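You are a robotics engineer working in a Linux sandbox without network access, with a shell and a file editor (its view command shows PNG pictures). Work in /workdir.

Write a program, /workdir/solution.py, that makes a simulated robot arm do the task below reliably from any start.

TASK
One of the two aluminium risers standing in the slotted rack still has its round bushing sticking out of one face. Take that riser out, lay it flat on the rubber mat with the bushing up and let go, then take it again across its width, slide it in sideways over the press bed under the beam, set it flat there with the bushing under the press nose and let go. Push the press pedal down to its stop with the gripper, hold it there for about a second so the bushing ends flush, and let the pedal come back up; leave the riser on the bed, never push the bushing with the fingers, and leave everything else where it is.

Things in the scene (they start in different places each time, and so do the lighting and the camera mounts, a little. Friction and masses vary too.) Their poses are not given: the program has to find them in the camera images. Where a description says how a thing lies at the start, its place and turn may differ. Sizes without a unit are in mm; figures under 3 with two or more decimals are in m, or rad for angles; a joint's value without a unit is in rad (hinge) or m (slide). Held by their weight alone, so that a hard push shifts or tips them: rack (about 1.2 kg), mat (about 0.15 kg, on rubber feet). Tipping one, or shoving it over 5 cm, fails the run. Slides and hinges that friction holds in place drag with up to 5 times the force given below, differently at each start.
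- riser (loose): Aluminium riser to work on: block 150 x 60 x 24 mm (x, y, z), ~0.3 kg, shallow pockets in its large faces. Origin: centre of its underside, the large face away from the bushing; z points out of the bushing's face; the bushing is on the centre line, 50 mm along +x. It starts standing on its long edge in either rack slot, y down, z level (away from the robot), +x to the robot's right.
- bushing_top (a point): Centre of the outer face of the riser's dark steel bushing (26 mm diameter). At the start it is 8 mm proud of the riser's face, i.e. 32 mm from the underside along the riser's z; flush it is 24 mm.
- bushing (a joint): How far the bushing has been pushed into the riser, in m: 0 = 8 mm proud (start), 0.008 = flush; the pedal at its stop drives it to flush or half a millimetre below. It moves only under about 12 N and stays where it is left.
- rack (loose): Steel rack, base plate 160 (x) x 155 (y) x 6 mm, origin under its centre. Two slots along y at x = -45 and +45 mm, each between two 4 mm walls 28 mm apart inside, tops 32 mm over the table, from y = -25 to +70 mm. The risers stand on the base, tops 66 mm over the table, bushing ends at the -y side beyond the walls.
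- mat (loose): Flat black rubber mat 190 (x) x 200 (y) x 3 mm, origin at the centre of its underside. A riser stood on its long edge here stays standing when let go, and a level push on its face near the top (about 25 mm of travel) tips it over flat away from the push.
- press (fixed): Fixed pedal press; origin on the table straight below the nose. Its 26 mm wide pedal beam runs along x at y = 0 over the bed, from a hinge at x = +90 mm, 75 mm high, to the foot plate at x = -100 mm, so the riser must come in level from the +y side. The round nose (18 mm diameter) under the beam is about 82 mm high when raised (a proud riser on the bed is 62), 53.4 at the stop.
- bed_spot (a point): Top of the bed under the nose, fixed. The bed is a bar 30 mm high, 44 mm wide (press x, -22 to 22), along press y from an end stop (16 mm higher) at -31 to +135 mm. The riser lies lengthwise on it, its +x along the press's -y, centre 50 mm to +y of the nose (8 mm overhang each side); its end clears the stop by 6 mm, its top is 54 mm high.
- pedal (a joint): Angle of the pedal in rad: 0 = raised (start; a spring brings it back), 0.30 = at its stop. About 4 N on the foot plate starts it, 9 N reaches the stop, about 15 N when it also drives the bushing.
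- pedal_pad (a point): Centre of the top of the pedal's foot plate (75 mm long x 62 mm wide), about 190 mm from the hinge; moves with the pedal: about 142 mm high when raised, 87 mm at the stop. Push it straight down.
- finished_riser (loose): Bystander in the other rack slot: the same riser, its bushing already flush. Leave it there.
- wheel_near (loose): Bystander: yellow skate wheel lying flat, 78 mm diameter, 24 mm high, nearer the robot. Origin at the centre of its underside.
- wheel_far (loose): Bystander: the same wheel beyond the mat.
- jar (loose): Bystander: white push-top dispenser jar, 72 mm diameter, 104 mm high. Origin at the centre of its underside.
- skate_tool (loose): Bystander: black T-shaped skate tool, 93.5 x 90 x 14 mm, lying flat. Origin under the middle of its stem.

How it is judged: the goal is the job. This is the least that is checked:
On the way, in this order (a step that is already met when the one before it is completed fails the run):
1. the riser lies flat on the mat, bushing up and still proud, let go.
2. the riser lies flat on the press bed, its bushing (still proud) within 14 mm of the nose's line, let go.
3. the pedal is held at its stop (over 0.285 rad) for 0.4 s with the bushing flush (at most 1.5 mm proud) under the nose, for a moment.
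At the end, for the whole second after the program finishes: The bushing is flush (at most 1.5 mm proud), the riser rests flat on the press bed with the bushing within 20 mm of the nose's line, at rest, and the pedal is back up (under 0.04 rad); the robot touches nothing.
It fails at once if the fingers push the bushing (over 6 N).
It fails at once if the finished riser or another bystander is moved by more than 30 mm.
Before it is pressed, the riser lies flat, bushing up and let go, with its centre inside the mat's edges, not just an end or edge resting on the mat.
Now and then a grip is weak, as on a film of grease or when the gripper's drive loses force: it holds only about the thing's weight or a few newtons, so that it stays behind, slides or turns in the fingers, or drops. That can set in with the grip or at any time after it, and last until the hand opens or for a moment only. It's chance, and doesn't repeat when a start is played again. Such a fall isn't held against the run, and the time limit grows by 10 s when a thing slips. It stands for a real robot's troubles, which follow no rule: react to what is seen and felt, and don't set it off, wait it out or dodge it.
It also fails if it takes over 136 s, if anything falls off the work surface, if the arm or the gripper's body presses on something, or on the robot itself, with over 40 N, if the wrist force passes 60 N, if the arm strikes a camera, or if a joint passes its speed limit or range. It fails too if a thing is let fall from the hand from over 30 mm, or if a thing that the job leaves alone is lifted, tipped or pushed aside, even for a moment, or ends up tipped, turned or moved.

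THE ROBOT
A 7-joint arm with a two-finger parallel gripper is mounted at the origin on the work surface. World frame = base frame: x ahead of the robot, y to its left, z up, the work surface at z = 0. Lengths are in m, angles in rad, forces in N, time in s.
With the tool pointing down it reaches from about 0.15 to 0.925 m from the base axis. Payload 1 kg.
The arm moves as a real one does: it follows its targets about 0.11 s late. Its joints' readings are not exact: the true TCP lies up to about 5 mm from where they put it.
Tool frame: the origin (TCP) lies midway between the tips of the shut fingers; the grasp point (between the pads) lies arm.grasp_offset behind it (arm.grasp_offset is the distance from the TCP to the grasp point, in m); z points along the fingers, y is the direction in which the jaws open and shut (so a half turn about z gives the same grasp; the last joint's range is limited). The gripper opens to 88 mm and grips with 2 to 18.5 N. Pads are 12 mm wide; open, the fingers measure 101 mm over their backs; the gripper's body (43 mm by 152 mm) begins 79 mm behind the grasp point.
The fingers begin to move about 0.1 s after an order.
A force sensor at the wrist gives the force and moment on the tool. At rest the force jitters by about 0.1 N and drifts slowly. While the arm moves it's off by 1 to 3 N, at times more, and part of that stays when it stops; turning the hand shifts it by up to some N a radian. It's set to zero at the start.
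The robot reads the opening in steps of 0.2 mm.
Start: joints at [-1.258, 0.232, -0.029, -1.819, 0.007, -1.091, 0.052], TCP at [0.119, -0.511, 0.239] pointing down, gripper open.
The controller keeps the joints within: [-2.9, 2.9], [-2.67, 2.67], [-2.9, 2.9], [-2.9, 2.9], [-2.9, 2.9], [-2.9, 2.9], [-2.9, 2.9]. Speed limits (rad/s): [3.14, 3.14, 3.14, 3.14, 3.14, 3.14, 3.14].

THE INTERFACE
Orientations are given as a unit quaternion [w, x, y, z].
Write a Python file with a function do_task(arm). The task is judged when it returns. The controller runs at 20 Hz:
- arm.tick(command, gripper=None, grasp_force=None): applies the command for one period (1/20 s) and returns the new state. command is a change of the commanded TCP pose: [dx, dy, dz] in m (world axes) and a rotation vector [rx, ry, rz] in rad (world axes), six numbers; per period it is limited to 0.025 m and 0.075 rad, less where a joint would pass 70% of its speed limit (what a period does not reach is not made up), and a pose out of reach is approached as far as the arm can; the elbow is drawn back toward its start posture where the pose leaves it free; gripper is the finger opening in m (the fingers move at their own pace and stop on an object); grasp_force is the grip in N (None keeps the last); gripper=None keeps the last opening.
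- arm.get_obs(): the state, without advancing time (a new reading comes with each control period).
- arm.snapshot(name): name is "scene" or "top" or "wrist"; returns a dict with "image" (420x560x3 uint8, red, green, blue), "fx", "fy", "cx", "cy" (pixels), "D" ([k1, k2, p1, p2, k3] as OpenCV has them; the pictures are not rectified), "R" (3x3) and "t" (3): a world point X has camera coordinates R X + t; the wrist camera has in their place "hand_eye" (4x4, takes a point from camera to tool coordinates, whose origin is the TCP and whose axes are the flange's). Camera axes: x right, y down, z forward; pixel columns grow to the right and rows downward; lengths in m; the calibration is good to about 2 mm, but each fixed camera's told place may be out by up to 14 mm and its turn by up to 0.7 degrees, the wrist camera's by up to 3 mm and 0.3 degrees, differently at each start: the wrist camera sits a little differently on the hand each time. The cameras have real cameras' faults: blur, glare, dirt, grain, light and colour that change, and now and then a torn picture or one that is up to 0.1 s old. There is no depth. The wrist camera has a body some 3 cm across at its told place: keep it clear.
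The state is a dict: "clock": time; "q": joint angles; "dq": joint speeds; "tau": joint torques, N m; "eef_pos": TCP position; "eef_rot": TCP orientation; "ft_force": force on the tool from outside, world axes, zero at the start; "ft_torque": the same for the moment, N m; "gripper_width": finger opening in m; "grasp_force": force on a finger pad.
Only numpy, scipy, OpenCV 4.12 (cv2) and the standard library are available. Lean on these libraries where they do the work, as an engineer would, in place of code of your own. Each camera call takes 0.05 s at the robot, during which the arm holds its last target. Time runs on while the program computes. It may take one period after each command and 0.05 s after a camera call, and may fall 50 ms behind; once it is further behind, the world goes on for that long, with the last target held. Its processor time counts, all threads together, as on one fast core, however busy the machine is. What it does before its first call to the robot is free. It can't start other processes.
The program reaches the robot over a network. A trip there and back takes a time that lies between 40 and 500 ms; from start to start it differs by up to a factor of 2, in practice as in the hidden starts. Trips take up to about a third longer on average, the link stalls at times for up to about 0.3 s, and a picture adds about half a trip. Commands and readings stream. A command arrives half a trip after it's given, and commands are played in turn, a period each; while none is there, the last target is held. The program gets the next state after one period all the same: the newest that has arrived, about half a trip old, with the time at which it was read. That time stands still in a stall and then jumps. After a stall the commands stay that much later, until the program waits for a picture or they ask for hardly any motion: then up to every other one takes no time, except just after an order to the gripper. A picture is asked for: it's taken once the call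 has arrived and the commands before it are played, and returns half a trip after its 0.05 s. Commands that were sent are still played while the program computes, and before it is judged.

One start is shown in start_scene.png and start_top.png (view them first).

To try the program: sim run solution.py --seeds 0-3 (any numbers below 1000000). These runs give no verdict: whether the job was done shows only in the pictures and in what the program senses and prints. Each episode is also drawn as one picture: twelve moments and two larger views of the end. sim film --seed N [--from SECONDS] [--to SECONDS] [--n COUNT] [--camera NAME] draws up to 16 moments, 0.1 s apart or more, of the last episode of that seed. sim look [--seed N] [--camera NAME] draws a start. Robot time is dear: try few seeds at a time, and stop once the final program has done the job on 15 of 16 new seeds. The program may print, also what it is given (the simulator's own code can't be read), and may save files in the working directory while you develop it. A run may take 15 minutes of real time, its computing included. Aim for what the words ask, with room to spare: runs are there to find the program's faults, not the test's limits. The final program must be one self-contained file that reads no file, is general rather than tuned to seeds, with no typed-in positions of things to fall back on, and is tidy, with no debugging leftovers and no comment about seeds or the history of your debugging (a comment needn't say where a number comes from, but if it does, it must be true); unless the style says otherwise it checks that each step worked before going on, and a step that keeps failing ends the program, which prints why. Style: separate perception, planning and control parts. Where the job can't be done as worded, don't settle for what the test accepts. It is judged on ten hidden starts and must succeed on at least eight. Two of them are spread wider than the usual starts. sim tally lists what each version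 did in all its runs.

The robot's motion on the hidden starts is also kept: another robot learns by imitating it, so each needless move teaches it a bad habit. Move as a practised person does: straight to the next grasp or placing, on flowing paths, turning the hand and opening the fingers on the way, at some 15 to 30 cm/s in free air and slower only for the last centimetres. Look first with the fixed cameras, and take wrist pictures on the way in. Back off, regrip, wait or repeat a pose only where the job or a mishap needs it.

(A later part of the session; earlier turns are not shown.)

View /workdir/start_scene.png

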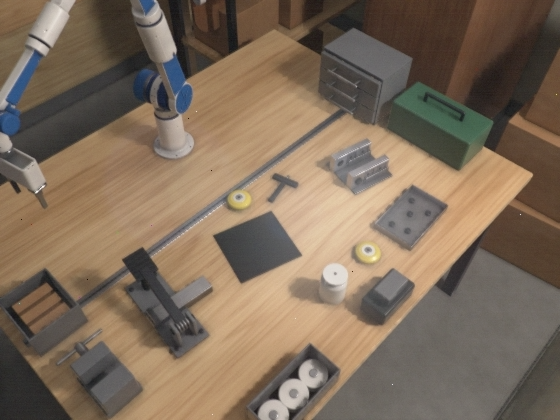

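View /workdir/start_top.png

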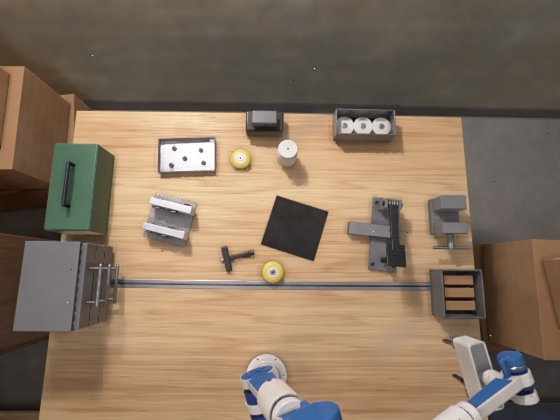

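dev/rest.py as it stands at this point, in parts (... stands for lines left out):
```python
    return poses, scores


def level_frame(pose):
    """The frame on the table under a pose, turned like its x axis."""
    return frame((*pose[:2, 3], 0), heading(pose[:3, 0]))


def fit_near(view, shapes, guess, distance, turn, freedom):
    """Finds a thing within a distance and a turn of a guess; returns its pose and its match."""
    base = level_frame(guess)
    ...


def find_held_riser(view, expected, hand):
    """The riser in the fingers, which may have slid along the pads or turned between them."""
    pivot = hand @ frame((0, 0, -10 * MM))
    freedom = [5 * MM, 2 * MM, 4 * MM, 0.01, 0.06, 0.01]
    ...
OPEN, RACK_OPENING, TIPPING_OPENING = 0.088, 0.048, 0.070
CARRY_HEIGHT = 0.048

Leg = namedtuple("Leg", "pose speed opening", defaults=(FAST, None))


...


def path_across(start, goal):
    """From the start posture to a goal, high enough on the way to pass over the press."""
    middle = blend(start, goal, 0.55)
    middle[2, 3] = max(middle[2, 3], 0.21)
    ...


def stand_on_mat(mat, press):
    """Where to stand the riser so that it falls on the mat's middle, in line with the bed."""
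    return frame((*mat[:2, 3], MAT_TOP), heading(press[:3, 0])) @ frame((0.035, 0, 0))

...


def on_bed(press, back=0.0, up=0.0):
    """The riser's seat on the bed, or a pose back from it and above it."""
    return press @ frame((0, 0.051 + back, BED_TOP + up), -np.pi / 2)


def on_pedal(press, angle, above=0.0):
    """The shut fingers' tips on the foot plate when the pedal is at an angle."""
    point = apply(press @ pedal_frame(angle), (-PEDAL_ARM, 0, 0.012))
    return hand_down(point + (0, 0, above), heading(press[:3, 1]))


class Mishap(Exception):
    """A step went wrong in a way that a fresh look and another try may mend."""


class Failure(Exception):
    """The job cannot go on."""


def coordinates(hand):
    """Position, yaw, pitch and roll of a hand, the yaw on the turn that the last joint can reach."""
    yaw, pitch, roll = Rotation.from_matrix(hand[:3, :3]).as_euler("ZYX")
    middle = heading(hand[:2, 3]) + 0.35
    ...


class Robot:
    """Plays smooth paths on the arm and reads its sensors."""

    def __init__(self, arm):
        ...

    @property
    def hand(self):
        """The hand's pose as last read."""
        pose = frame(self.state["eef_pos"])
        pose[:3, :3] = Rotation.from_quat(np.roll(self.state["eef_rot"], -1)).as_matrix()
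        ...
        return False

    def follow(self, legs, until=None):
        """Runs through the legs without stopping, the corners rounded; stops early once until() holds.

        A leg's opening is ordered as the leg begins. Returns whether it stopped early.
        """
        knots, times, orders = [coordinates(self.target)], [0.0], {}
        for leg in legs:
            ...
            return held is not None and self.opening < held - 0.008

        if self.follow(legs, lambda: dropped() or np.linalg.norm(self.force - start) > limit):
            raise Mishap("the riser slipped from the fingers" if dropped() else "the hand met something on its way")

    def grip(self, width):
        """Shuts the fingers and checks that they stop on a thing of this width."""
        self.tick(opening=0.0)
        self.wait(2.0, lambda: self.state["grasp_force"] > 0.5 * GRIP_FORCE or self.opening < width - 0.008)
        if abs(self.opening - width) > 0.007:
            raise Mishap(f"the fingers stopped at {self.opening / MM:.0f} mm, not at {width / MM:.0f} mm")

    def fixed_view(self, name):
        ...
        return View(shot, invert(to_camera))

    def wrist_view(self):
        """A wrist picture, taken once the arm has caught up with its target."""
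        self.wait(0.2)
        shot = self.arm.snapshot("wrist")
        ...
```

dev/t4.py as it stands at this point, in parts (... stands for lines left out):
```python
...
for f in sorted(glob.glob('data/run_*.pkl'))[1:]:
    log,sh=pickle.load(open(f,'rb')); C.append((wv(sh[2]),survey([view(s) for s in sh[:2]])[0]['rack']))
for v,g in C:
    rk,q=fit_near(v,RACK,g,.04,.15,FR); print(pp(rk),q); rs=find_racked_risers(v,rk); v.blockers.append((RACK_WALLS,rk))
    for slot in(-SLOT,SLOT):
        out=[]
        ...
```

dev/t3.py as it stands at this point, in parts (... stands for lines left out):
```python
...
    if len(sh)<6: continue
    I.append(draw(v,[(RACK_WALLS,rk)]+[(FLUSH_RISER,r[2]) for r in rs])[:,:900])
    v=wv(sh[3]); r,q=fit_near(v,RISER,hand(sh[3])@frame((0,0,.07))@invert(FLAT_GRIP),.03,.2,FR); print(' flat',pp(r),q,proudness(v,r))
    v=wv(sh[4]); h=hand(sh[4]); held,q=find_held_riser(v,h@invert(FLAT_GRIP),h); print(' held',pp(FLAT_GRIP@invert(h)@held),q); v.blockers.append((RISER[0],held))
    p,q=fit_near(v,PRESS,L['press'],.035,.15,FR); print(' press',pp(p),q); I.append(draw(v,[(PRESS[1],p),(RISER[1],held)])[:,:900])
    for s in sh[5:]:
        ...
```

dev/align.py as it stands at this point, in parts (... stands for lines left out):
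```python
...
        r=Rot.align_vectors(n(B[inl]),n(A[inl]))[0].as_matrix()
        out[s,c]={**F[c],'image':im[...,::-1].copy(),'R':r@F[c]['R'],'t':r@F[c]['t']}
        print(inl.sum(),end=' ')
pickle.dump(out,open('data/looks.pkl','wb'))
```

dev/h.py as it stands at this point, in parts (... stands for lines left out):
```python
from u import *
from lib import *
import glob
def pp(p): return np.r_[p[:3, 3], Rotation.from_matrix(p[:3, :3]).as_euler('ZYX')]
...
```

```bash
cd /workdir; python3 - <<'E'
v=open('dev/vision.py').read()
geo=v[v.index("# ====="):v.index("# ======================================================================================\n# Perception")]
per=v[v.index("# ======================================================================================\n# Perception"):]
per=per.replace("        self.image = shot[\"image\"]\n","        self.image = shot[\"image\"]\n")
head='''"""Takes the riser with the proud bushing from the rack, lays it on the mat, loads the press and presses.

The parts: geometry and the things' shapes; perception (edge models fitted to the pictures);
planning (hand poses and paths); control (smooth, guarded motion); and the job that joins them.
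"""
from collections import namedtuple

import cv2
import numpy as np
from scipy import ndimage
from scipy.spatial.transform import Rotation

cv2.setNumThreads(1)
MM = 1e-3


'''
models='''# ======================================================================================
# The things, each in its own frame
# ======================================================================================

LENGTH, WIDTH, THICKNESS, PROUD = 0.150, 0.060, 0.024, 0.008
BUSHING = np.array([0.050, 0, THICKNESS])
CENTRE = np.array([0, 0, THICKNESS / 2])
RACK_FLOOR, MAT_TOP, BED_TOP = 0.006, 0.003, 0.030
SLOTS = (-0.045, 0.007, RACK_FLOOR), (0.045, 0.007, RACK_FLOOR)
PEDAL_STOP = 0.30

# A riser on its long edge, in a level frame under its middle whose x leaves the bushing's face.
STANDING = frame((-THICKNESS / 2, 0, WIDTH / 2), -np.pi / 2, 0, -np.pi / 2)
# What a tip toward that frame's -x does to it.
TIPPED = frame((-THICKNESS / 2, 0, 0), pitch=-np.pi / 2) @ frame((THICKNESS / 2, 0, 0))
# Half turns about the riser's centre that leave its block where it is.
END_FOR_END = frame(yaw=np.pi)
OVER = frame((0, 0, THICKNESS), roll=np.pi)


def pedal_frame(angle):
    """The pedal's frame in the press's: at the hinge, level when the pedal is at its stop."""
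    return frame((0.090, 0, 0.075), pitch=PEDAL_STOP - angle)


def riser_shape(spacing, details=True, proud=0):
    shape = Shape(spacing)
    shape.box((-75, 75), (-30, 30), (0, 24))
    if details:
        for face, bushing in ((0, 0), (24, 24 + proud)):
            for pocket in ((-65, -26), (-14, 25)):
                shape.rectangle(pocket, (-21, 21), face)
            shape.circle((50, 0, bushing), 13, 120 // spacing)
    return shape


def rack_shape(spacing, risers=True):
    shape = Shape(spacing)
    shape.box((-80, 80), (-77.5, 77.5), (0, 6), edges="top")
    for slot in SLOTS:
        for wall in (slot[0] / MM - 18, slot[0] / MM + 14):
            shape.box((wall, wall + 4), (-25, 70), (6, 32), edges="none")
        if risers:
            shape.include(riser_shape(spacing, details=False), frame(slot) @ STANDING)
    return shape


def mat_shape(spacing):
    shape = Shape(spacing)
    shape.box((-95, 95), (-100, 100), (0, 3), edges="top")
    return shape


def press_shape(spacing, details=True):
    shape = Shape(spacing)
    edges = "all" if details else "top"
    shape.box((-140, 125), (-50, 50), (0, 10), edges=edges)
    shape.box((-22, 22), (-31, 135), (0, 30), edges=edges)
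    shape.box((-22, 22), (-45, -31), (10, 46), edges="top")
    for cheek in ((20, 29), (-29, -20)):
        shape.box((74, 106), cheek, (10, 90), edges="top")
    shape.box((-108, -92), (-8, 8), (10, 75), edges="none")
    shape.box((-177, -8), (-13, 13), (0, 13), pedal_frame(0))
    shape.box((-228, -153), (-31, 31), (5, 11), pedal_frame(0))
    if details:
        for x in (-120, 106):
            for y in (-38, 38):
                shape.circle((x, y, 12.5), 7, 16)
    return shape


def finger_shape(opening):
    shape = Shape(10)
    half = opening / MM / 2
    for side in (-1, 1):
        shape.box((-7, 7), sorted((side * (half - 1), side * (half + 7))), (-45, 1), edges="none")
        shape.box((-10, 10), sorted((side * (half - 1), side * (half + 14))), (-95, -40), edges="none")
    return shape


Model = namedtuple("Model", "coarse fine")
RISER = Model(riser_shape(10, proud=8), riser_shape(4, proud=8))
RACK = Model(rack_shape(10), rack_shape(5))
PRESS = Model(press_shape(10), press_shape(5))
MAT = Model(mat_shape(12), mat_shape(6))
FLUSH_RISER = riser_shape(5)
EMPTY_RACK = rack_shape(10, risers=False)


'''
open('dev/A.py','w').write(head+geo+models+per)
E
cat > dev/B.py <<'E'


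Fit = namedtuple("Fit", "pose match")

WORK_AREA = (0.25, -0.60), (0.80, 0.60)
ON_TABLE = 5 * MM, 5 * MM, 3 * MM, 0.004, 0.004, 0.04
ANYHOW = 6 * MM, 6 * MM, 6 * MM, 0.1, 0.1, 0.06
GOOD_MATCH, POOR_MATCH = 0.33, 0.22


def best_fit(fits):
    return Fit(*max(fits, key=lambda fit: fit[1]))


def best_cell(volume):
    return np.array(np.unravel_index(np.argmax(volume), volume.shape))


def peaks(volume, count, apart):
    """The cells of the highest scores, none within some cells of another."""
    for _ in range(count):
        cell = best_cell(volume)
        yield cell
        volume[tuple(slice(max(c - apart, 0), c + apart + 1) for c in cell)] = 0


def survey(views):
    """Fits of the mat, the press and the rack from the two fixed cameras, by name."""
    yaws = np.radians(np.arange(-60, 61, 5))
    searches = [TableSearch(view, *WORK_AREA, 5 * MM, 0.18, 0.16) for view in views]
    places = searches[0].place(np.moveaxis(np.indices(searches[0].size), 0, -1))
    free = np.ones(searches[0].size, bool)
    found, offsets = {}, []
    for name, outline, model, room in (("mat", mat_shape(20), MAT, 0.16),
                                       ("press", press_shape(16, details=False), PRESS, 0.19),
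                                       ("rack", rack_shape(16), RACK, 0.0)):
        # The cameras' calibrations disagree: the things found so far tell by how many cells.
        offset = np.round(np.mean(offsets, 0)).astype(int) if offsets else np.zeros(2, int)
        slack = 5 if offsets else 10
        volumes = [search.scores(outline, yaws) for search in searches]
        volumes[1] = np.roll(volumes[1], -offset, (1, 2))
        spread = [ndimage.maximum_filter(volume, (3, 2 * slack + 1, 2 * slack + 1)) for volume in volumes]
        cell = best_cell(np.maximum(volumes[0] + spread[1], volumes[1] + spread[0]) * free)
        low, high = np.maximum(cell - (1, slack, slack), 0), cell + (2, slack + 1, slack + 1)
        windows = [volume[tuple(map(slice, low, high))] for volume in volumes]
        cells = [low + best_cell(windows[0]), low + best_cell(windows[1]) + (0, *offset)]
        offsets.append(cells[1][1:] - cells[0][1:])
        poses = [refine(view, model.coarse, frame((*searches[0].place(cell[1:]), 0), yaws[cell[0]]),
                        (5 * MM, 5 * MM, 0, 0, 0, 0.06), reaches=(2, 1.5, 1.5))[0] for view, cell in zip(views, cells)]
        # Each camera's result is carried halfway to the other's; the clearer picture counts more.
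        halfway = np.mean(offsets, 0) * searches[0].step / 2
        scores = np.array([window.max() for window in windows])
        x, y, yaw = np.average([(*(pose[:2, 3] + sign * halfway), heading(pose[:3, 0]))
                                for pose, sign in zip(poses, (1, -1))], 0, scores ** 4 + 1e-9)
        found[name] = Fit(frame((x, y, 0), yaw), scores.mean())
        free &= np.linalg.norm(places - (x, y), axis=-1) > room
    return found


def fit_near(view, model, guess, distance, turn, freedom=ON_TABLE):
    """Finds a thing within a distance and a turn of a guess."""
    base = level_frame(guess)
    rest = invert(base) @ guess
    extent = apply(rest, model.coarse.points)
    search = TableSearch(view, base[:2, 3] - distance, base[:2, 3] + distance, 2 * MM,
                         np.linalg.norm(extent[:, :2], axis=1).max(), min(extent[:, 2].max(), 0.7 * view.eye[2]))
    yaws = heading(base[:3, 0]) + np.linspace(-turn, turn, 11)
    starts = [frame((*search.place(cell[1:]), 0), yaws[cell[0]]) @ rest
              for cell in peaks(search.scores(model.coarse, yaws, rest), 5, 1)]
    return best_fit(refine(view, model.fine, start, freedom) for start in [guess, *starts])


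def proudness(view, riser):
    """Evidence that the bushing is proud (up to 1) or flush (down to -1).

    Seen at a slant, a proud bushing hides a crescent of the face beside its hole. The crescent is
    then about as dark as the hole; otherwise it is as bright as the face around it.
    """
    eye = apply(invert(riser), view.eye) - BUSHING
    if eye[2] < 0.02:
        return 0.0
    spots = (np.indices((47, 57)).reshape(2, -1).T - (23, 28)) * MM
    points = apply(riser, BUSHING + np.c_[spots, np.zeros(len(spots))])
    brightness = np.exp(view.sample(view.project(points)[None])[0, :, 0])
    seen = view.sees(points)
    rise = (eye[:2] - spots) * PROUD / eye[2]
    share = np.clip(-(spots * rise).sum(1) / ((rise * rise).sum(1) + 1e-12), 0, 1)
    from_hole, from_proud = np.linalg.norm(spots, axis=1), np.linalg.norm(spots + share[:, None] * rise, axis=1)
    hole = seen & (from_hole < 11 * MM)
    crescent = seen & (from_hole > 15 * MM) & (from_proud < 11.5 * MM)
    if min(hole.sum(), crescent.sum()) < 10:
        return 0.0
    face = seen & (from_proud > 15.5 * MM) & (np.linalg.norm(spots - spots[crescent].mean(0), axis=1) < 22 * MM)
    if face.sum() < 10:
        return 0.0
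    hole, crescent, face = (np.median(brightness[part]) for part in (hole, crescent, face))
    return float(np.clip((face + hole - 2 * crescent) / (face + hole), -1, 1))


def find_racked_risers(view, rack):
    """Fits of the risers in the two slots; each may stand anywhere along its slot."""
    freedom = 2 * MM, 3 * MM, 0.5 * MM, 0.003, 0.003, 0.015
    seats = [rack @ frame(slot) for slot in SLOTS]
    return [best_fit(refine(view, FLUSH_RISER, seat @ frame((0, along * MM, 0)) @ STANDING, freedom, seat, (4, 3, 2, 2))
                     for along in range(-12, 13, 4)) for seat in seats]


def find_held_riser(view, expected, hand):
    """The riser in the fingers, which may have slid along the pads or turned between them."""
    pivot = hand @ frame((0, 0, -10 * MM))
    freedom = 5 * MM, 2 * MM, 4 * MM, 0.01, 0.06, 0.01
    fit = Fit(*refine(view, RISER.fine, expected, freedom, pivot, (8, 6, 4, 3, 2, 2)))
    if fit.match >= GOOD_MATCH:
        return fit
    starts = [nudge(expected, np.array([along * MM, 0, down * MM, 0, turn, 0]), pivot)
              for turn in np.radians(np.arange(-40, 41, 8)) for along, down in ((0, 0), (0, 8), (-9, 4), (9, 4))]
    rough = best_fit(refine(view, RISER.coarse, start, freedom, pivot, (8, 5, 3, 2)) for start in starts)
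    return best_fit([fit, refine(view, RISER.fine, rough.pose, freedom, pivot)])


def find_fallen_riser(view, near, finished):
    """The riser within a hand's breadth of a place, lying or standing, level or propped up."""
    search = TableSearch(view, near[:2] - 0.12, near[:2] + 0.12, 3 * MM, 0.085, 0.10)
    yaws = np.radians(np.arange(0, 360, 5))
    rests = [frame((0, 0, MAT_TOP)), frame((0, 0, BED_TOP)), frame((0, 0, MAT_TOP)) @ STANDING]
    rests += [frame((0, 0, 0.018), pitch=pitch) for pitch in (-0.22, 0.22)]
    rests += [frame((0, 0, 0.016), roll=roll) for roll in (-0.5, 0.5)]
    fits = []
    for rest in rests:
        for cell in peaks(search.scores(RISER.coarse, yaws, rest), 5, 3):
            start = frame((*search.place(cell[1:]), 0), yaws[cell[0]]) @ rest
            if np.linalg.norm(apply(start, CENTRE) - apply(finished, CENTRE)) > 0.03:
                fits.append(refine(view, RISER.fine, start, ANYHOW, reaches=(4, 3, 2, 2)))
    return examine_riser(view, best_fit(fits).pose) if fits else Fit(finished, 0.0)


def examine_riser(view, guess):
    """Fits a riser of uncertain attitude, and tells its ends and its faces apart."""
    block = best_fit(refine(view, FLUSH_RISER, guess @ turn, ANYHOW) for turn in (np.eye(4), END_FOR_END))
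    shown = block.pose if apply(invert(block.pose), view.eye)[2] > THICKNESS / 2 else block.pose @ OVER
    return Fit(shown if proudness(view, shown) > -0.1 else shown @ OVER, block.match)


# ======================================================================================
# Planning: hand poses, and paths as lists of legs
# ======================================================================================

FAST, BRISK, SLOW, GENTLE = 0.28, 0.17, 0.07, 0.035
OPEN, RACK_OPENING, TIPPING_OPENING, SHUT = 0.088, 0.048, 0.070, 0.0
PEDAL_ARM = 0.195

Leg = namedtuple("Leg", "pose speed opening", defaults=(FAST, None))


def hand_down(position, yaw, lean=0.0):
    """A hand that points down, its camera on the yaw side, leaning toward the camera by some degrees."""
    return frame(position, yaw, np.radians(lean), np.pi)


def raised(pose, height):
    return frame((0, 0, height)) @ pose


def at_height(pose, height):
    return raised(pose, height - pose[2, 3])


def backed_off(hand, distance):
    return hand @ frame((0, 0, -distance))


def coordinates(hand):
    """Position, yaw, pitch and roll of a hand, the yaw on the turn that the last joint can reach."""
    yaw, pitch, roll = Rotation.from_matrix(hand[:3, :3]).as_euler("ZYX")
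    middle = heading(hand[:2, 3]) + 0.35
    return np.r_[hand[:3, 3], middle + wrap(yaw - middle), pitch, roll % (2 * np.pi)]


def blend(start, goal, share):
    mixed = (1 - share) * coordinates(start) + share * coordinates(goal)
    return frame(mixed[:3], *mixed[3:])


# Across the thickness, in the standing frame: the hand leans so that its camera stays over the rack.
EDGE_GRIP = hand_down((0, 0, 0.037), np.pi / 2, -12)
# Across the width, in the riser's frame: it leans so that its body stays clear of the foot plate.
FLAT_GRIP = hand_down((0.003, 0, 0.006), np.pi, 15)


def is_standing(riser):
    return abs(riser[2, 1]) > 0.8


def is_level(riser):
    return riser[2, 2] > np.cos(np.radians(4))


def is_on_mat(riser, mat):
    """Whether the riser lies flat on the mat with its centre well inside the edges."""
    x, y, z = apply(invert(mat), riser[:3, 3])
    return is_level(riser) and max(abs(x), abs(y)) < 0.07 and z < 0.012


def is_on_bed(riser, press):
    x, y, z = apply(invert(press), riser[:3, 3])
    return is_level(riser) and abs(x) < 0.024 and 0.02 < y < 0.14 and abs(z - BED_TOP) < 0.008


def is_seated(riser, press):
    return is_on_bed(riser, press) and np.linalg.norm(apply(invert(press) @ riser, BUSHING)[:2]) < 0.007


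def settled(riser, mat, press):
    """The riser's pose with the height and the tilt that its support gives it, where that is known."""
    if is_on_bed(riser, press):
        return at_height(level_frame(riser), BED_TOP)
    if is_on_mat(riser, mat):
        return at_height(level_frame(riser), MAT_TOP)
    return riser


def standing_frame(riser):
    """The level frame under a standing riser whose x leaves the bushing's face."""
    centre = apply(riser, CENTRE)
    return frame((*centre[:2], np.clip(centre[2] - WIDTH / 2, 0, None)), heading(riser[:3, 2]))


def rack_viewpoints(rack):
    """The camera beyond the far riser, so that both bushings show; then two steeper slants."""
    return [rack @ frame(place, pitch=slant) @ hand_down((0, 0, 0), np.pi / 2, -12)
            for place, slant in (((0.050, -0.060, 0.115), 0.33), ((0.085, -0.070, 0.105), 0.5),
                                 ((0.0, -0.070, 0.110), 0.5))]


def flat_viewpoint(riser):
    return backed_off(riser @ FLAT_GRIP, 0.07)


def viewpoint(riser):
    """A close look at a riser, on the way to gripping it."""
    if is_standing(riser):
        return standing_frame(riser) @ frame((0.02, -0.03, 0.115), pitch=0.33) @ hand_down((0, 0, 0), np.pi / 2, -12)
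    return flat_viewpoint(riser if riser[2, 2] > 0 else riser @ OVER)


def path_across(start, goal):
    """From the start posture to a goal, high enough on the way to pass over the press."""
    middle = blend(start, goal, 0.55)
    return [Leg(at_height(middle, max(middle[2, 3], 0.21)), opening=RACK_OPENING), Leg(goal)]


def path_to_edge_grip(stand):
    hand = stand @ EDGE_GRIP
    return [Leg(raised(hand, 0.055), opening=RACK_OPENING), Leg(raised(hand, 0.012), BRISK), Leg(hand, SLOW)]


def path_to_flat_grip(hand):
    return [Leg(backed_off(hand, 0.042), BRISK, OPEN), Leg(backed_off(hand, 0.012), BRISK), Leg(hand, SLOW)]


def flat_grip(riser):
    """The hand across a lying riser, neither fingertip too near the table if the riser is propped up."""
    hand = riser @ FLAT_GRIP
    lowest = hand[2, 3] - abs(hand[2, 1]) * OPEN / 2
    return backed_off(hand, np.clip(0.006 - lowest, 0, 0.010))


def stand_on_mat(mat, press):
    """Where to stand the riser so that it falls on the mat's middle, in line with the bed."""
    return frame((*mat[:2, 3], MAT_TOP), heading(press[:3, 0])) @ frame((0.035, 0, 0))


def path_to_stand(start, goal, finished):
    """Carries a standing riser just over the rack's walls, or over the finished riser if that is in the way."""
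    hands = start @ EDGE_GRIP, goal @ EDGE_GRIP
    line = np.outer(np.linspace(-0.5, 0.5, 7), (0, LENGTH, 0))
    swept = np.vstack([apply(invert(standing_frame(finished)) @ blend(*hands, share) @ invert(EDGE_GRIP), line)
                       for share in np.linspace(0, 1, 25)])
    in_the_way = (np.abs(swept[:, :2]) < (0.05, 0.10)).all(1).any()
    lift = (0.088 if in_the_way else 0.062) - start[2, 3]
    return [Leg(raised(hands[0], 0.010), SLOW), Leg(raised(hands[0], max(lift, 0.03)), BRISK),
            Leg(raised(hands[1], 0.080 if in_the_way else 0.050))]


def path_down(hand):
    """The last centimetres of a placing; it ends a hair low, so that the riser rests when let go."""
    return [Leg(raised(hand, 0.012), BRISK), Leg(raised(hand, -0.0005), GENTLE)]


def path_to_tip(stand):
    """With the hand open round the riser, push the bushing's face near its top with the finger there."""
    gap = (TIPPING_OPENING - THICKNESS) / 2
    return [Leg(stand @ frame((-travel, 0, 0.014)) @ EDGE_GRIP, speed)
            for travel, speed in ((gap - 0.008, SLOW), (gap + 0.030, 0.08))]


def path_lifting(hand, riser):
    """Lifts a lying riser until all of it would pass over the bed."""
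    return [Leg(raised(hand, 0.008), SLOW), Leg(raised(hand, max(0.052 - riser[2, 3], 0.045)), BRISK)]


def on_bed(press, back=0.0, up=0.0):
    """The riser's seat on the bed, or a pose back from it and above it."""
    return level_frame(press) @ frame((0, 0.0505 + back, BED_TOP + up), -np.pi / 2)


def on_pedal(press, angle, above=0.0):
    """The shut fingers' tips on the foot plate when the pedal is at an angle."""
    point = apply(level_frame(press) @ pedal_frame(angle), (-PEDAL_ARM, 0, 0.012))
    return hand_down(point + (0, 0, above), heading(press[:3, 1]))


def path_to_pedal(start, press):
    over = on_pedal(press, 0, 0.035)
    return [Leg(at_height(blend(start, over, 0.2), over[2, 3]), opening=SHUT), Leg(over),
            Leg(on_pedal(press, 0, 0.014), BRISK)]


# ======================================================================================
# Control
# ======================================================================================

PERIOD = 0.05
TURN_SPEED = 1.0
GRIP_FORCE = 18.5
SMOOTHING = np.hanning(11)[1:-1] / np.hanning(11).sum()


class Mishap(Exception):
    """A step went wrong in a way that a fresh look and another try may mend."""


class Failure(Exception):
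    """The job cannot go on."""


class Robot:
    """Plays smooth paths on the arm and reads its sensors."""

    def __init__(self, arm):
        self.arm = arm
        self.state = arm.get_obs()
        self.target = self.hand
        self.unloaded = self.force

    @property
    def hand(self):
        """The hand's pose as last read."""
        pose = frame(self.state["eef_pos"])
        pose[:3, :3] = Rotation.from_quat(np.roll(self.state["eef_rot"], -1)).as_matrix()
        return pose

    @property
    def force(self):
        return np.array(self.state["ft_force"])

    @property
    def opening(self):
        return self.state["gripper_width"]

    @property
    def pad_force(self):
        return self.state["grasp_force"]

    def tick(self, pose=None, opening=None):
        pose = self.target if pose is None else pose
        turn = Rotation.from_matrix(pose[:3, :3] @ self.target[:3, :3].T).as_rotvec()
        self.state = self.arm.tick(np.r_[pose[:3, 3] - self.target[:3, 3], turn], opening, GRIP_FORCE)
        self.target = pose

    def wait(self, seconds, until=None):
        """Holds the target for a time, or until a condition holds."""
        for _ in range(round(seconds / PERIOD)):
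            self.tick()
            if until and until():
                return

    def follow(self, legs, until=None):
        """Runs through the legs without stopping, the corners rounded; stops early once until() holds.

        A leg's opening is ordered as the leg begins. Returns whether it stopped early.
        """
        knots, times, orders = [coordinates(self.target)], [0.0], {}
        for leg in legs:
            if leg.opening is not None:
                orders[int(times[-1] / PERIOD) + (len(SMOOTHING) // 2 if times[-1] else 0)] = leg.opening
            knots.append(coordinates(leg.pose))
            change = knots[-1] - knots[-2]
            times.append(times[-1] + max(np.linalg.norm(change[:3]) / leg.speed,
                                         np.linalg.norm(change[3:]) / TURN_SPEED, 1e-3))
        clock = PERIOD * np.arange(2 - len(SMOOTHING), np.ceil(times[-1] / PERIOD) + len(SMOOTHING))
        path = np.array([np.convolve(np.interp(clock, times, values), SMOOTHING, "valid")
                         for values in np.transpose(knots)]).T
        for index, point in enumerate(path):
            self.tick(frame(point[:3], *point[3:]), orders.get(index))
            if until and until():
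                self.stopped_at = self.hand
                self._brake(point, point - path[max(index - 1, 0)])
                return True
        return False

    def _brake(self, point, velocity):
        if np.linalg.norm(velocity[:3]) > SLOW * PERIOD:
            for share in (0.6, 0.3, 0.1):
                point = point + share * velocity
                self.tick(frame(point[:3], *point[3:]))

    def move(self, legs, held=None, limit=18.0):
        """Follows a path that should be free, the fingers empty or holding a thing of some width."""
        def dropped():
            return held is not None and self.opening < held - 0.008

        if self.follow(legs, lambda: dropped() or np.linalg.norm(self.force - self.unloaded) > limit):
            if dropped():
                raise Mishap("the riser slipped from the fingers")
            self.follow([Leg(raised(self.stopped_at, 0.002), FAST)])
            raise Mishap("the hand met something on its way")

    def grip(self, width):
        """Shuts the fingers and checks that they stop on a thing of this width."""
        self.tick(opening=SHUT)
        self.wait(1.5, lambda: self.pad_force > 1 and self.opening < width + 0.002 or self.opening < width - 0.008)
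        self.stopped_at = self.hand
        if abs(self.opening - width) > 0.007:
            raise Mishap(f"the fingers stopped at {self.opening / MM:.0f} mm, not at {width / MM:.0f} mm")

    def release(self, opening):
        self.tick(opening=opening)
        self.wait(0.15)

    def fixed_view(self, name):
        shot = self.arm.snapshot(name)
        to_camera = frame(shot["t"])
        to_camera[:3, :3] = shot["R"]
        return View(shot, invert(to_camera))

    def wrist_view(self):
        """A wrist picture, taken once the arm has caught up with its target."""
        self.wait(0.2)
        shot = self.arm.snapshot("wrist")
        self.tick()
        self.target, self.unloaded = self.hand, self.force
        return View(shot, self.hand @ shot["hand_eye"], [(finger_shape(self.opening), self.hand)])


class PedalStroke:
    """One stroke of the pedal by feel. Depths are in m below the raised foot plate, as planned."""

    TRAVEL = PEDAL_ARM * PEDAL_STOP
    FORCE_LIMIT = 42.0

    def __init__(self, robot, press):
        self.robot, self.press = robot, press
        self.top = on_pedal(press, 0)[2, 3]
        self.touch = None
        self.felt = []

    def _hand_at(self, depth):
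        return at_height(on_pedal(self.press, np.clip(depth / PEDAL_ARM, 0, PEDAL_STOP)), self.top - depth)

    def _depth(self):
        return self.top - self.robot.hand[2, 3]

    def _load_between(self, start, end):
        """The usual force over a part of the stroke, given as distances before the stop."""
        stop = self.touch + self.TRAVEL
        loads = [load for depth, load in self.felt if stop - start < depth < stop - end]
        return np.median(loads) if loads else np.inf

    def push(self):
        """Goes down, slower toward the stop, until the force rises there; returns the stop's depth."""
        robot = self.robot
        depth, speed, free_depth = self.top - robot.target[2, 3], 0.0, -0.005
        while True:
            now, load = self._depth(), robot.force[2] - robot.unloaded[2]
            if self.touch is None:
                if robot.pad_force > 1 or load > 6:
                    self.touch = np.clip(now - 0.0015, max(free_depth, -0.005), 0.005) if free_depth < 0.005 else 0.005
                free_depth = now
            else:
                self.felt.append((now, load))
            stop = (-0.005 if self.touch is None else self.touch) + self.TRAVEL
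            if self.touch is not None and now > stop - 0.004 and load > self._load_between(0.014, 0.004) + 4:
                return now
            if load > self.FORCE_LIMIT or depth > stop + 0.010:
                robot.follow([Leg(self._hand_at(-0.03), BRISK)])
                raise Mishap("the pedal's stop was not felt where it should be")
            speed = min(speed + 0.015, np.clip(4 * (stop - depth), 0.003, 0.05))
            depth += speed * PERIOD
            robot.tick(self._hand_at(depth))

    def run(self):
        """Pushes, holds and lets up; checks that the bushing was driven and that the pedal came back."""
        robot = self.robot
        stop = self.push()
        robot.tick(self._hand_at(stop + 0.0008))
        robot.wait(0.7)
        touching = [stop]

        def note_contact():
            if robot.pad_force > 0.5:
                touching.append(self._depth())

        robot.follow([Leg(self._hand_at(depth), 0.1) for depth in np.linspace(stop, 0, 4)[1:]]
                     + [Leg(self._hand_at(-0.045), BRISK)], note_contact)
        robot.wait(1.0, lambda: note_contact() or self._depth() < -0.04)
        drove = self._load_between(0.014, 0.004) > self._load_between(0.040, 0.024) + 2.5
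        return drove and min(touching) < self.touch + 0.007


# ======================================================================================
# The job
# ======================================================================================

class Job:
    """Takes the next step that the riser's pose calls for, and looks at the result of each."""

    MISHAPS_ALLOWED = 5

    def __init__(self, arm):
        self.robot = Robot(arm)
        self.mat = self.press = self.rack = self.finished = None
        self.held = None
        self.was_on_mat = False

    def run(self):
        self.look_over_table()
        riser = self.choose_riser()
        for _ in range(self.MISHAPS_ALLOWED + 1):
            try:
                self.bring_to_press(self.find_again() if riser is None else riser)
                return self.work_pedal()
            except Mishap as mishap:
                print(f"{self.robot.state['clock']:.1f} s: {mishap}")
                riser = None
        raise Failure("too many steps went wrong")

    def bring_to_press(self, riser):
        for _ in range(6):
            self.was_on_mat |= is_on_mat(riser, self.mat)
            if is_standing(riser):
                riser = self.lay_flat(riser)
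            elif riser[2, 2] < 0.7:
                raise Failure("the riser has fallen bushing down or on its end, and cannot be turned back")
            elif not self.was_on_mat:
                riser = self.move_to_mat(riser)
            elif not is_seated(riser, self.press):
                riser = self.load_press(riser)
            else:
                return
        raise Failure("the riser does not stay where it is put")

    # Looking

    def look_over_table(self):
        for _ in range(3):
            found = survey([self.robot.fixed_view(name) for name in ("top", "scene")])
            if found["mat"].match > 0.45 and min(fit.match for fit in found.values()) > 0.25:
                self.mat, self.press, self.rack = (found[name].pose for name in ("mat", "press", "rack"))
                return
        raise Failure("the fixed cameras do not show the rack, the mat and the press")

    def choose_riser(self):
        """Goes to the rack and returns the riser whose bushing is proud."""
        evidence, rack = np.zeros(2), self.rack
        for attempt in range(3):
            hand = rack_viewpoints(rack)[attempt]
            self.robot.move([Leg(hand, BRISK)] if attempt else path_across(self.robot.target, hand))
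            view = self.robot.wrist_view()
            fit = fit_near(view, RACK, rack, 0.04, 0.14)
            view.blockers.append((EMPTY_RACK, fit.pose))
            risers = find_racked_risers(view, fit.pose)
            if min(riser.match for riser in risers) < POOR_MATCH:
                continue
            rack = level_frame(fit.pose)
            evidence += [proudness(view, riser.pose) for riser in risers]
            if np.ptp(evidence) > (0.2, 0.15, 0.05)[attempt]:
                break
        else:
            raise Failure("the pictures of the rack do not show which bushing is proud")
        # What the fixed cameras had wrong about the rack they have wrong about its neighbours too.
        shift = frame(rack[:3, 3] - self.rack[:3, 3])
        self.rack, self.mat, self.press = rack, shift @ self.mat, shift @ self.press
        self.finished, riser = (at_height(risers[i].pose, RACK_FLOOR + WIDTH / 2) for i in np.argsort(evidence))
        return riser

    def look_on_mat(self, expected):
        """Checks that the riser lies on the mat, bushing up, and returns its pose."""
        for _ in range(2):
            view = self.robot.wrist_view()
            fit = fit_near(view, RISER, expected, 0.035, 0.22)
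            if fit.match > GOOD_MATCH:
                break
        else:
            raise Mishap("the riser is not lying where it was laid")
        view.blockers.append((RISER.coarse, fit.pose))
        mat = fit_near(view, MAT, self.mat, 0.02, 0.08)
        if mat.match > GOOD_MATCH:
            self.press = frame((*(mat.pose - self.mat)[:2, 3], 0)) @ self.press
            self.mat = level_frame(mat.pose)
        return settled(fit.pose, self.mat, self.press)

    def look_on_bed(self, expected):
        """Returns the pose of the riser on the bed, and measures the press in the same picture."""
        for _ in range(2):
            view = self.robot.wrist_view()
            view.blockers.append((PRESS.coarse, self.press))
            fit = fit_near(view, RISER, expected, 0.03, 0.12)
            if fit.match > GOOD_MATCH:
                break
        else:
            raise Mishap("the riser is not lying where it was put on the bed")
        view.blockers[-1] = RISER.coarse, fit.pose
        self.measure_press(view, fit.pose[2, 3] - BED_TOP)
        return settled(fit.pose, self.mat, self.press)

    def measure_press(self, view, table_height):
        """Improves the press's pose from a view in which the table seems to be at some height."""
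        freedom = 4 * MM, 4 * MM, 1 * MM, 0.003, 0.003, 0.02
        fit = fit_near(view, PRESS, at_height(self.press, table_height), 0.012, 0.04, freedom)
        if fit.match > POOR_MATCH:
            self.press = level_frame(fit.pose)

    def find_again(self):
        """After a mishap: frees the hand, looks down from above and then from close by."""
        robot = self.robot
        near = (robot.stopped_at if self.held else robot.hand)[:3, 3]
        self.put_down_held()
        yaw = heading(self.press[:3, 1])
        clear = backed_off(robot.target, np.clip(0.18 - robot.target[2, 3], 0, 0.15))
        legs = [Leg(clear, BRISK, OPEN)]
        for aside in ((0, 0, 0), (0.04, -0.08, 0), (-0.04, 0.06, 0.03)):
            robot.move(legs + [Leg(hand_down(np.r_[near[:2], 0.185] + aside, yaw, -8))], limit=30)
            legs = []
            fit = find_fallen_riser(robot.wrist_view(), near, self.finished)
            if fit.match > GOOD_MATCH:
                break
        else:
            raise Failure("the riser cannot be found after a mishap")
        hand = viewpoint(fit.pose)
        robot.move([Leg(at_height(hand, max(hand[2, 3], 0.17))), Leg(hand, BRISK)])
        fit = max(fit, examine_riser(robot.wrist_view(), fit.pose), key=lambda fit: fit.match > GOOD_MATCH)
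        return settled(fit.pose, self.mat, self.press)

    # Handling

    def take(self, legs, width):
        self.robot.move(legs)
        self.robot.grip(width)
        self.held = width

    def carry(self, legs):
        self.robot.move(legs, self.held)

    def place(self, legs, opening):
        """Carries the riser to its support and lets go; an early touch there ends the way down."""
        try:
            self.carry(legs)
        except Mishap:
            miss = self.robot.target[:3, 3] - legs[-1].pose[:3, 3]
            if self.robot.opening < self.held - 0.008 or np.linalg.norm(miss[:2]) > 0.012 or miss[2] > 0.02:
                raise
        self.robot.release(opening)
        self.held = None

    def put_down_held(self):
        """If the riser is still in the fingers, lowers it until it touches and lets go."""
        robot = self.robot
        if self.held and robot.opening > self.held - 0.008:
            robot.wait(0.5)
            start = robot.force[2]
            robot.follow([Leg(at_height(robot.target, 0.006), 0.015)], lambda: robot.force[2] - start > 3)
            robot.release(OPEN)
        self.held = None

    def lay_flat(self, riser):
        """Stands the riser on the mat, unless it stands well there, and tips it over bushing up."""
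        start = standing_frame(riser)
        if is_on_mat(start @ TIPPED @ STANDING, self.mat):
            stand = at_height(start, MAT_TOP)
            self.robot.move(path_to_edge_grip(stand)[:2] + [Leg(raised(stand @ EDGE_GRIP, 0.012), SLOW, TIPPING_OPENING)])
        else:
            stand = stand_on_mat(self.mat, self.press)
            self.take(path_to_edge_grip(start), THICKNESS)
            self.place(path_to_stand(start, stand, self.finished) + path_down(stand @ EDGE_GRIP), TIPPING_OPENING)
        expected = at_height(level_frame(stand @ TIPPED @ invert(start) @ riser), MAT_TOP)
        self.robot.move(path_to_tip(stand) + [Leg(flat_viewpoint(expected), BRISK, OPEN)], limit=30)
        return self.look_on_mat(expected)

    def move_to_mat(self, riser):
        """Lays a riser that has fallen flat elsewhere on the mat's middle."""
        hand = flat_grip(riser)
        goal = frame((*self.mat[:2, 3], MAT_TOP), heading(-self.press[:3, 1]))
        end = goal @ invert(riser) @ hand
        self.take(path_to_flat_grip(hand), WIDTH)
        self.place(path_lifting(hand, riser) + [Leg(raised(end, 0.045))] + path_down(end), OPEN)
        self.robot.move([Leg(flat_viewpoint(goal), BRISK)], limit=30)
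        return self.look_on_mat(goal)

    def load_press(self, riser):
        """Takes the riser across its width, checks the grip before the beam, slides it in and lets go."""
        robot, hand = self.robot, flat_grip(riser)
        grip = invert(riser) @ hand
        self.take(path_to_flat_grip(hand), WIDTH)
        if is_on_bed(riser, self.press):
            self.carry([Leg(raised(hand, 0.010), SLOW)])
        else:
            self.carry(path_lifting(hand, riser) + [Leg(on_bed(self.press, 0.050, 0.014) @ grip)])
        for _ in range(2):
            view = robot.wrist_view()
            expected = robot.hand @ invert(grip)
            fit = find_held_riser(view, expected, robot.hand)
            if fit.match > POOR_MATCH:
                break
        else:
            raise Mishap("the riser is not seen in the fingers")
        slip = invert(expected) @ fit.pose
        steady = is_level(slip) and abs(slip[2, 3]) < 0.005
        view.blockers.append((RISER.coarse, fit.pose))
        self.measure_press(view, slip[2, 3] if steady else 0.0)
        # The grip is known best in height and tilt from how it was taken, and otherwise from the picture.
        grip = invert(level_frame(slip)) @ grip
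        if steady:
            goal = on_bed(self.press)
            self.place([Leg(raised(goal @ grip, 0.008), 0.1), Leg(raised(goal @ grip, -0.0005), 0.025)], OPEN)
        else:
            print(f"{robot.state['clock']:.1f} s: the riser has shifted in the fingers; setting it down to grip it again")
            goal = on_bed(self.press, 0.040)
            self.carry([Leg(at_height(goal @ grip, robot.target[2, 3]), SLOW)])
            self.place([Leg(goal @ grip, 0.025)], OPEN)
        robot.move([Leg(backed_off(goal @ FLAT_GRIP, 0.08), BRISK)], limit=30)
        return self.look_on_bed(goal)

    def work_pedal(self):
        self.robot.move(path_to_pedal(self.robot.target, self.press))
        if not PedalStroke(self.robot, self.press).run():
            self.check_pressed()

    def check_pressed(self):
        """When the feel of the stroke leaves a doubt, looks at the bushing and the pedal."""
        self.robot.move([Leg(backed_off(on_bed(self.press) @ FLAT_GRIP, 0.14))])
        view = self.robot.wrist_view()
        if fit_near(view, PRESS, self.press, 0.006, 0.02).match < POOR_MATCH:
            raise Mishap("the pedal is not seen back up")
        if proudness(view, fit_near(view, RISER, on_bed(self.press), 0.015, 0.08).pose) > 0.1:
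            raise Mishap("the bushing is still proud")


def do_task(arm):
    try:
        Job(arm).run()
        print("Done: the bushing is pressed flush and the riser lies on the bed.")
    except (Failure, Mishap) as reason:
        print(f"Gave up: {reason}.")
E
python3 - <<'E'
s=open('/workdir/dev/A.py').read()
s=s.replace('''class Shape:''','''def level_frame(pose):
    """The frame on the table under a pose, turned like its x axis."""
    return frame((*pose[:2, 3], 0), heading(pose[:3, 0]))


class Shape:''')
open('/workdir/solution.py','w').write(s+open('/workdir/dev/B.py').read().replace("        self.unloaded = self.force\n","        self.unloaded = self.force\n        self.stopped_at = self.hand\n"))
E
cat > dev/trace.py <<'E'


def _trace():
    np.set_printoptions(precision=4, suppress=True, linewidth=200)
    def pp(p): return np.r_[np.round(p[:3, 3]*1e3,1), np.round(np.degrees(Rotation.from_matrix(p[:3, :3]).as_euler('ZYX')),1)]
    def sh(r):
        if isinstance(r, Fit): return f'{pp(r.pose)} m={r.match:.2f}'
        if isinstance(r, dict): return ' '.join(f'{k}{sh(v)}' for k, v in r.items())
        if isinstance(r, list): return ' '.join(map(sh, r))
        return f'{r:.2f}'
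    g = globals(); names = {id(g[n]): n for n in ('RISER', 'RACK', 'PRESS', 'MAT')}
    for n in ('survey', 'fit_near', 'proudness', 'find_racked_risers', 'find_held_riser', 'find_fallen_riser', 'examine_riser'):
        def w(*a, f=g[n], n=n, **k):
            r = f(*a, **k); x = ''
            if n == 'fit_near': x = 'moved %s' % pp(invert(a[2]) @ r.pose)[:4]; n = names[id(a[1])]
            if n == 'find_held_riser': x = 'slip %s' % pp(invert(a[1]) @ r.pose)
            print('  ', n, sh(r), x); return r
        g[n] = w
    s = is_seated
    def seated(r, p):
        if is_on_bed(r, p): print('   bushing off', np.round(apply(invert(p) @ r, BUSHING)[:2]*1e3, 1), 'yaw', pp(invert(p) @ r)[3])
        return s(r, p)
    g['is_seated'] = seated
    run = PedalStroke.run
    def pr(self):
        r = run(self); print('   pedal', r, 'touch %.1f stop-touch %.1f' % (self.touch*1e3, (self.felt[-1][0]-self.touch)*1e3), 'loads %.1f %.1f' % (self._load_between(.04, .024), self._load_between(.014, .004))); return r
    PedalStroke.run = pr
_trace()
E
cat > dev/go.sh <<'E'
cd /workdir; cat solution.py dev/trace.py $2 dev/rec.py > dev/traced.py; sim run dev/traced.py --seeds $1
E
sed -i 's/from lib import/sys.path.insert(0,"\/workdir")\nfrom solution import/; 1i import sys' dev/h.py
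cat > dev/t5.py <<'E'
from h import *
import time
LK=pickle.load(open('data/looks.pkl','rb'))
for s in range(40):
    t=time.process_time(); f=survey([view(LK[s,c]) for c in('top','scene')]); print(s,*[f'{np.round(pp(v.pose)[[0,1,3]]*[1,1,57.3],2)} {v.match:.2f}' for v in f.values()],round(time.process_time()-t,2))
E
python3 dev/t5.py; bash dev/go.sh 2-4
```

```text
0 [ 0.53  0.12 -7.3 ] 0.55 [  0.45  -0.37 -38.52] 0.36 [0.51 0.44 1.84] 0.42 0.66
1 [ 0.44  0.11 24.63] 0.65 [ 0.48 -0.19  3.03] 0.39 [  0.49   0.37 -14.79] 0.37 0.52
2 [ 0.46 -0.06 -4.79] 0.67 [  0.46  -0.41 -17.65] 0.36 [  0.48   0.33 -25.5 ] 0.33 0.49
3 [ 0.61 -0.02 14.31] 0.72 [ 0.47 -0.31 -4.24] 0.40 [ 0.57  0.21 -7.5 ] 0.33 0.49
4 [ 0.64  0.06 10.4 ] 0.72 [  0.56  -0.25 -29.69] 0.44 [ 0.45  0.41 19.09] 0.42 0.5
5 [ 0.64 -0.   19.4 ] 0.68 [ 0.53 -0.22  4.48] 0.42 [  0.48   0.31 -28.62] 0.32 0.59
6 [ 0.44  0.06 24.26] 0.63 [ 0.55 -0.34 -3.96] 0.39 [ 0.48  0.38 -0.16] 0.34 0.54
7 [ 0.52 -0.   -6.47] 0.64 [  0.52  -0.31 -31.  ] 0.44 [ 0.51  0.24 13.67] 0.46 0.53
8 [  0.58   0.01 -16.52] 0.73 [ 0.56 -0.25 18.85] 0.38 [  0.53   0.25 -10.99] 0.38 0.53
9 [  0.58   0.05 -10.28] 0.65 [ 0.52 -0.26 17.99] 0.35 [ 0.59  0.3  -6.75] 0.28 0.52
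10 [ 0.55 -0.03  6.02] 0.64 [  0.59  -0.32 -23.6 ] 0.39 [ 0.5   0.28 12.6 ] 0.42 0.53
11 [ 0.44 -0.04 15.97] 0.72 [  0.47  -0.35 -38.59] 0.36 [  0.58   0.4  -21.18] 0.37 0.53
12 [ 0.56  0.05 16.27] 0.74 [ 0.5  -0.33  2.31] 0.39 [ 0.56  0.31 -4.43] 0.39 0.52
13 [0.46 0.05 2.27] 0.64 [ 0.54 -0.27 -1.45] 0.41 [0.39 0.38 3.02] 0.33 0.53
14 [  0.62   0.01 -16.21] 0.69 [ 0.52 -0.42 13.22] 0.33 [0.55 0.27 8.79] 0.36 0.52
15 [ 0.49  0.03 19.19] 0.70 [ 0.54 -0.31  3.29] 0.37 [ 0.54  0.31 -3.48] 0.40 0.53
16 [ 0.57  0.1  19.59] 0.69 [ 0.47 -0.19 13.17] 0.35 [ 0.4   0.39 20.97] 0.36 0.54
17 [ 0.62 -0.   -8.08] 0.63 [  0.46  -0.4  -36.25] 0.39 [0.43 0.26 9.53] 0.29 0.53
18 [  0.45  -0.1  -34.5 ] 0.68 [  0.52  -0.33 -15.75] 0.39 [ 0.59  0.36 -9.25] 0.36 0.52
19 [  0.55   0.08 -10.88] 0.71 [ 0.46 -0.24  4.76] 0.39 [  0.39   0.33 -10.63] 0.40 0.52
20 [  0.51  -0.07 -25.54] 0.70 [ 0.43 -0.36 -7.87] 0.39 [0.61 0.22 4.5 ] 0.41 0.53
21 [  0.5    0.05 -13.9 ] 0.75 [  0.48  -0.28 -23.03] 0.32 [ 0.54  0.32 -0.71] 0.43 0.53
22 [ 0.64 -0.02 -5.93] 0.69 [ 0.51 -0.31 11.04] 0.36 [ 0.44  0.4  26.83] 0.42 0.54
23 [  0.56  -0.01 -14.67] 0.75 [ 0.54 -0.32  7.21] 0.32 [  0.49   0.24 -17.89] 0.41 0.53
24 [ 0.45  0.07 19.95] 0.72 [  0.48  -0.36 -23.99] 0.40 [ 0.45  0.42 11.17] 0.39 0.53
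25 [ 0.53 -0.01 10.85] 0.65 [  0.58  -0.27 -13.6 ] 0.37 [  0.56   0.23 -14.41] 0.39 0.54
26 [ 0.53  0.05 19.4 ] 0.72 [ 0.5  -0.27 16.32] 0.41 [0.48 0.37 6.01] 0.38 0.54
27 [ 0.49  0.01 -4.78] 0.68 [  0.59  -0.22 -18.22] 0.37 [  0.46   0.25 -34.6 ] 0.42 0.54
28 [ 0.65  0.13 30.47] 0.74 [ 0.49 -0.23  6.77] 0.35 [ 0.56  0.38 30.7 ] 0.44 0.52
29 [  0.54   0.04 -20.46] 0.69 [  0.43  -0.38 -38.84] 0.33 [ 0.49  0.31 13.81] 0.39 0.52
30 [  0.63   0.02 -22.64] 0.65 [ 0.5  -0.21 22.69] 0.40 [0.48 0.26 3.08] 0.40 0.52
31 [  0.47  -0.01 -20.68] 0.64 [ 0.59 -0.31 16.82] 0.36 [ 0.43  0.39 17.86] 0.37 0.52
32 [ 0.66 -0.01 13.39] 0.69 [ 0.51 -0.22 -9.3 ] 0.40 [0.55 0.29 0.13] 0.45 0.51
33 [0.65 0.1  2.  ] 0.71 [ 0.49 -0.24 -9.69] 0.43 [ 0.53  0.34 10.78] 0.41 0.51
34 [ 0.53  0.02 -5.08] 0.67 [ 0.47 -0.25 -9.67] 0.35 [  0.52   0.25 -16.91] 0.44 0.52
35 [  0.57  -0.06 -14.79] 0.78 [ 0.47 -0.36  0.84] 0.43 [  0.54   0.19 -13.57] 0.43 0.51
36 [  0.59  -0.02 -12.06] 0.65 [ 0.55 -0.3  14.71] 0.38 [0.53 0.24 1.9 ] 0.46 0.52
37 [  0.61   0.05 -16.08] 0.66 [  0.48  -0.24 -10.84] 0.39 [0.38 0.28 3.78] 0.30 0.53
38 [  0.44  -0.03 -25.24] 0.69 [  0.48  -0.42 -14.28] 0.36 [  0.59   0.17 -25.66] 0.41 0.51
39 [ 0.46  0.03 24.95] 0.65 [ 0.57 -0.23 -0.04] 0.37 [  0.61   0.23 -38.59] 0.38 0.51
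seed 2: ran (30.92 s, 0.82 s of it while the program computed)
  peaks (forces smoothed over 0.04 s; joint_speed as a share of its limit): {'wrist_N': 26.06, 'joint_speed': 0.5}
  printed:
       survey mat[466.1 -57.7   0.   -4.8   0.    0. ] m=0.70 press[ 472.7 -401.9    0.   -17.2    0.     0. ] m=0.38 rack[485.2 340.7   0.  -24.9   0.    0. ] m=0.35 
       RACK [476.1 328.3  -3.7 -24.5   0.   -0. ] m=0.48 moved [ -3.  -15.2  -3.7   0.4]
       find_racked_risers [ 427.2  358.2   32.3 -114.7   -0.   -90. ] m=0.60 [ 507.9  317.6   32.3 -114.6   -0.   -90. ] m=0.45 
       proudness 0.27 
       proudness -0.21 
       RISER [ 450.5  -69.5    1.7 -107.3   -0.     0. ] m=0.63 moved [ 1.3  0.6 -1.3 -0.1]
       MAT [460.9 -68.5  -1.6  -4.7  -0.   -0.1] m=0.84 moved [ 3.8  1.9 -1.6  0.1]
       find_held_riser [ 497.4 -316.1   42.2 -106.9   -0.2   -0.1] m=0.48 slip [ 0.4 -0.3 -1.7  0.2 -0.3 -0. ]
       PRESS [ 469.  -411.2   -2.5  -16.7   -0.     0. ] m=0.49 moved [ 0.9  1.9 -0.8  0.5]
       RISER [ 484.5 -363.3   27.1 -106.8   -0.     0. ] m=0.51 moved [ 0.2  1.2 -2.9 -0.1]
       PRESS [ 469.1 -409.5   -3.3  -16.8   -0.    -0.1] m=0.47 moved [-0.4  1.6 -0.4 -0.1]
       bushing off [ 1.4 -1.3] yaw -90.0
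       pedal True touch 0.4 stop-touch 58.4 loads 5.7 12.1
    Done: the bushing is pressed flush and the riser lies on the bed.
    /workdir/data/run_22518904.pkl
seed 3: ran (28.01 s, 0.81 s of it while the program computed)
  peaks (forces smoothed over 0.04 s; joint_speed as a share of its limit): {'wrist_N': 26.02, 'joint_speed': 0.36}
  printed:
       survey mat[619.  -38.9   0.   14.8   0.    0. ] m=0.76 press[ 481.7 -332.2    0.    -3.6    0.     0. ] m=0.40 rack[575.5 197.1   0.   -6.5   0.    0. ] m=0.34 
       RACK [570.8 210.6  -0.9  -7.    0.2  -0. ] m=0.51 moved [-6.2 12.9 -0.9 -0.4]
       find_racked_risers [513.6 212.7  35.3 -96.9  -0.  -90.2] m=0.64 [603.9 206.7  34.9 -96.8   0.  -90.2] m=0.51 
       proudness -0.70 
       proudness 0.18 
       RISER [606.8 -24.6   3.1 -93.6   0.   -0. ] m=0.63 moved [-0.3 -0.5  0.1  0. ]
       MAT [615.3 -27.   -1.1  14.7   0.1   0. ] m=0.88 moved [ 0.6 -1.8 -1.1 -0.1]
       find_held_riser [ 484.6 -220.7   42.3  -93.5   -0.7   -0.1] m=0.53 slip [ 0.4 -0.4 -1.5  0.2 -0.6 -0.1]
       PRESS [ 478.6 -323.3   -1.2   -3.    -0.     0. ] m=0.54 moved [ 0.8 -2.9  0.3  0.6]
       RISER [ 481.9 -272.6   27.7  -93.2   -0.1    0. ] m=0.56 moved [-0.3  0.6 -2.3 -0.2]
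       PRESS [ 478.5 -321.4   -2.2   -3.5    0.1   -0.1] m=0.49 moved [-0.3  1.9  0.1 -0.5]
       bushing off [ 0.8 -1.1] yaw -89.7
       pedal True touch -0.7 stop-touch 59.5 loads 6.4 13.2
    Done: the bushing is pressed flush and the riser lies on the bed.
    /workdir/data/run_22516894.pkl
seed 4: ran (29.36 s, 0.74 s of it while the program computed)
  peaks (forces smoothed over 0.04 s; joint_speed as a share of its limit): {'wrist_N': 23.57, 'joint_speed': 0.4}
  printed:
       survey mat[632.9  55.8   0.   10.7   0.    0. ] m=0.72 press[ 548.2 -252.9    0.   -29.4    0.     0. ] m=0.45 rack[442.4 409.5   0.   19.2   0.    0. ] m=0.43 
       RACK [449.3 412.   -3.5  19.6   0.   -0. ] m=0.46 moved [ 7.4  0.2 -3.5  0.4]
       find_racked_risers [395.1 393.9  32.4 -70.2   0.  -90. ] m=0.49 [480.6 423.   32.3 -70.2  -0.  -90. ] m=0.51 
       proudness 0.41 
       proudness -0.16 
       RISER [ 633.4   61.1    0.7 -119.3    0.1   -0. ] m=0.52 moved [ 0.8  0.1 -2.3  0.1]
       MAT [646.3  54.8  -4.7  11.4   0.1   0.1] m=0.86 moved [ 5.7 -4.7 -4.7  0.7]
       find_held_riser [ 610.1 -166.1   40.  -119.2   -0.1    0.1] m=0.42 slip [ 1.5 -0.5 -3.8  0.1 -0.2  0.1]
       PRESS [ 564.1 -251.2   -4.7  -28.6   -0.    -0. ] m=0.47 moved [ 0.9  3.6 -1.   0.8]
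       RISER [ 588.1 -207.9   25.4 -118.6    0.     0. ] m=0.45 moved [ 1.   0.4 -4.6  0. ]
       PRESS [ 562.7 -253.5   -6.   -28.7    0.1   -0.1] m=0.49 moved [-0.1 -2.8 -1.4 -0.2]
       bushing off [0.5 2.3] yaw -89.8
       pedal True touch 0.8 stop-touch 58.0 loads 6.2 13.1
    Done: the bushing is pressed flush and the riser lies on the bed.
    /workdir/data/run_22517507.pkl
seed 2 drawn, picture: /workdir/pics/film_8_2.png
seed 3 drawn, picture: /workdir/pics/film_8_3.png
seed 4 drawn, picture: /workdir/pics/film_8_4.png
3 run
```

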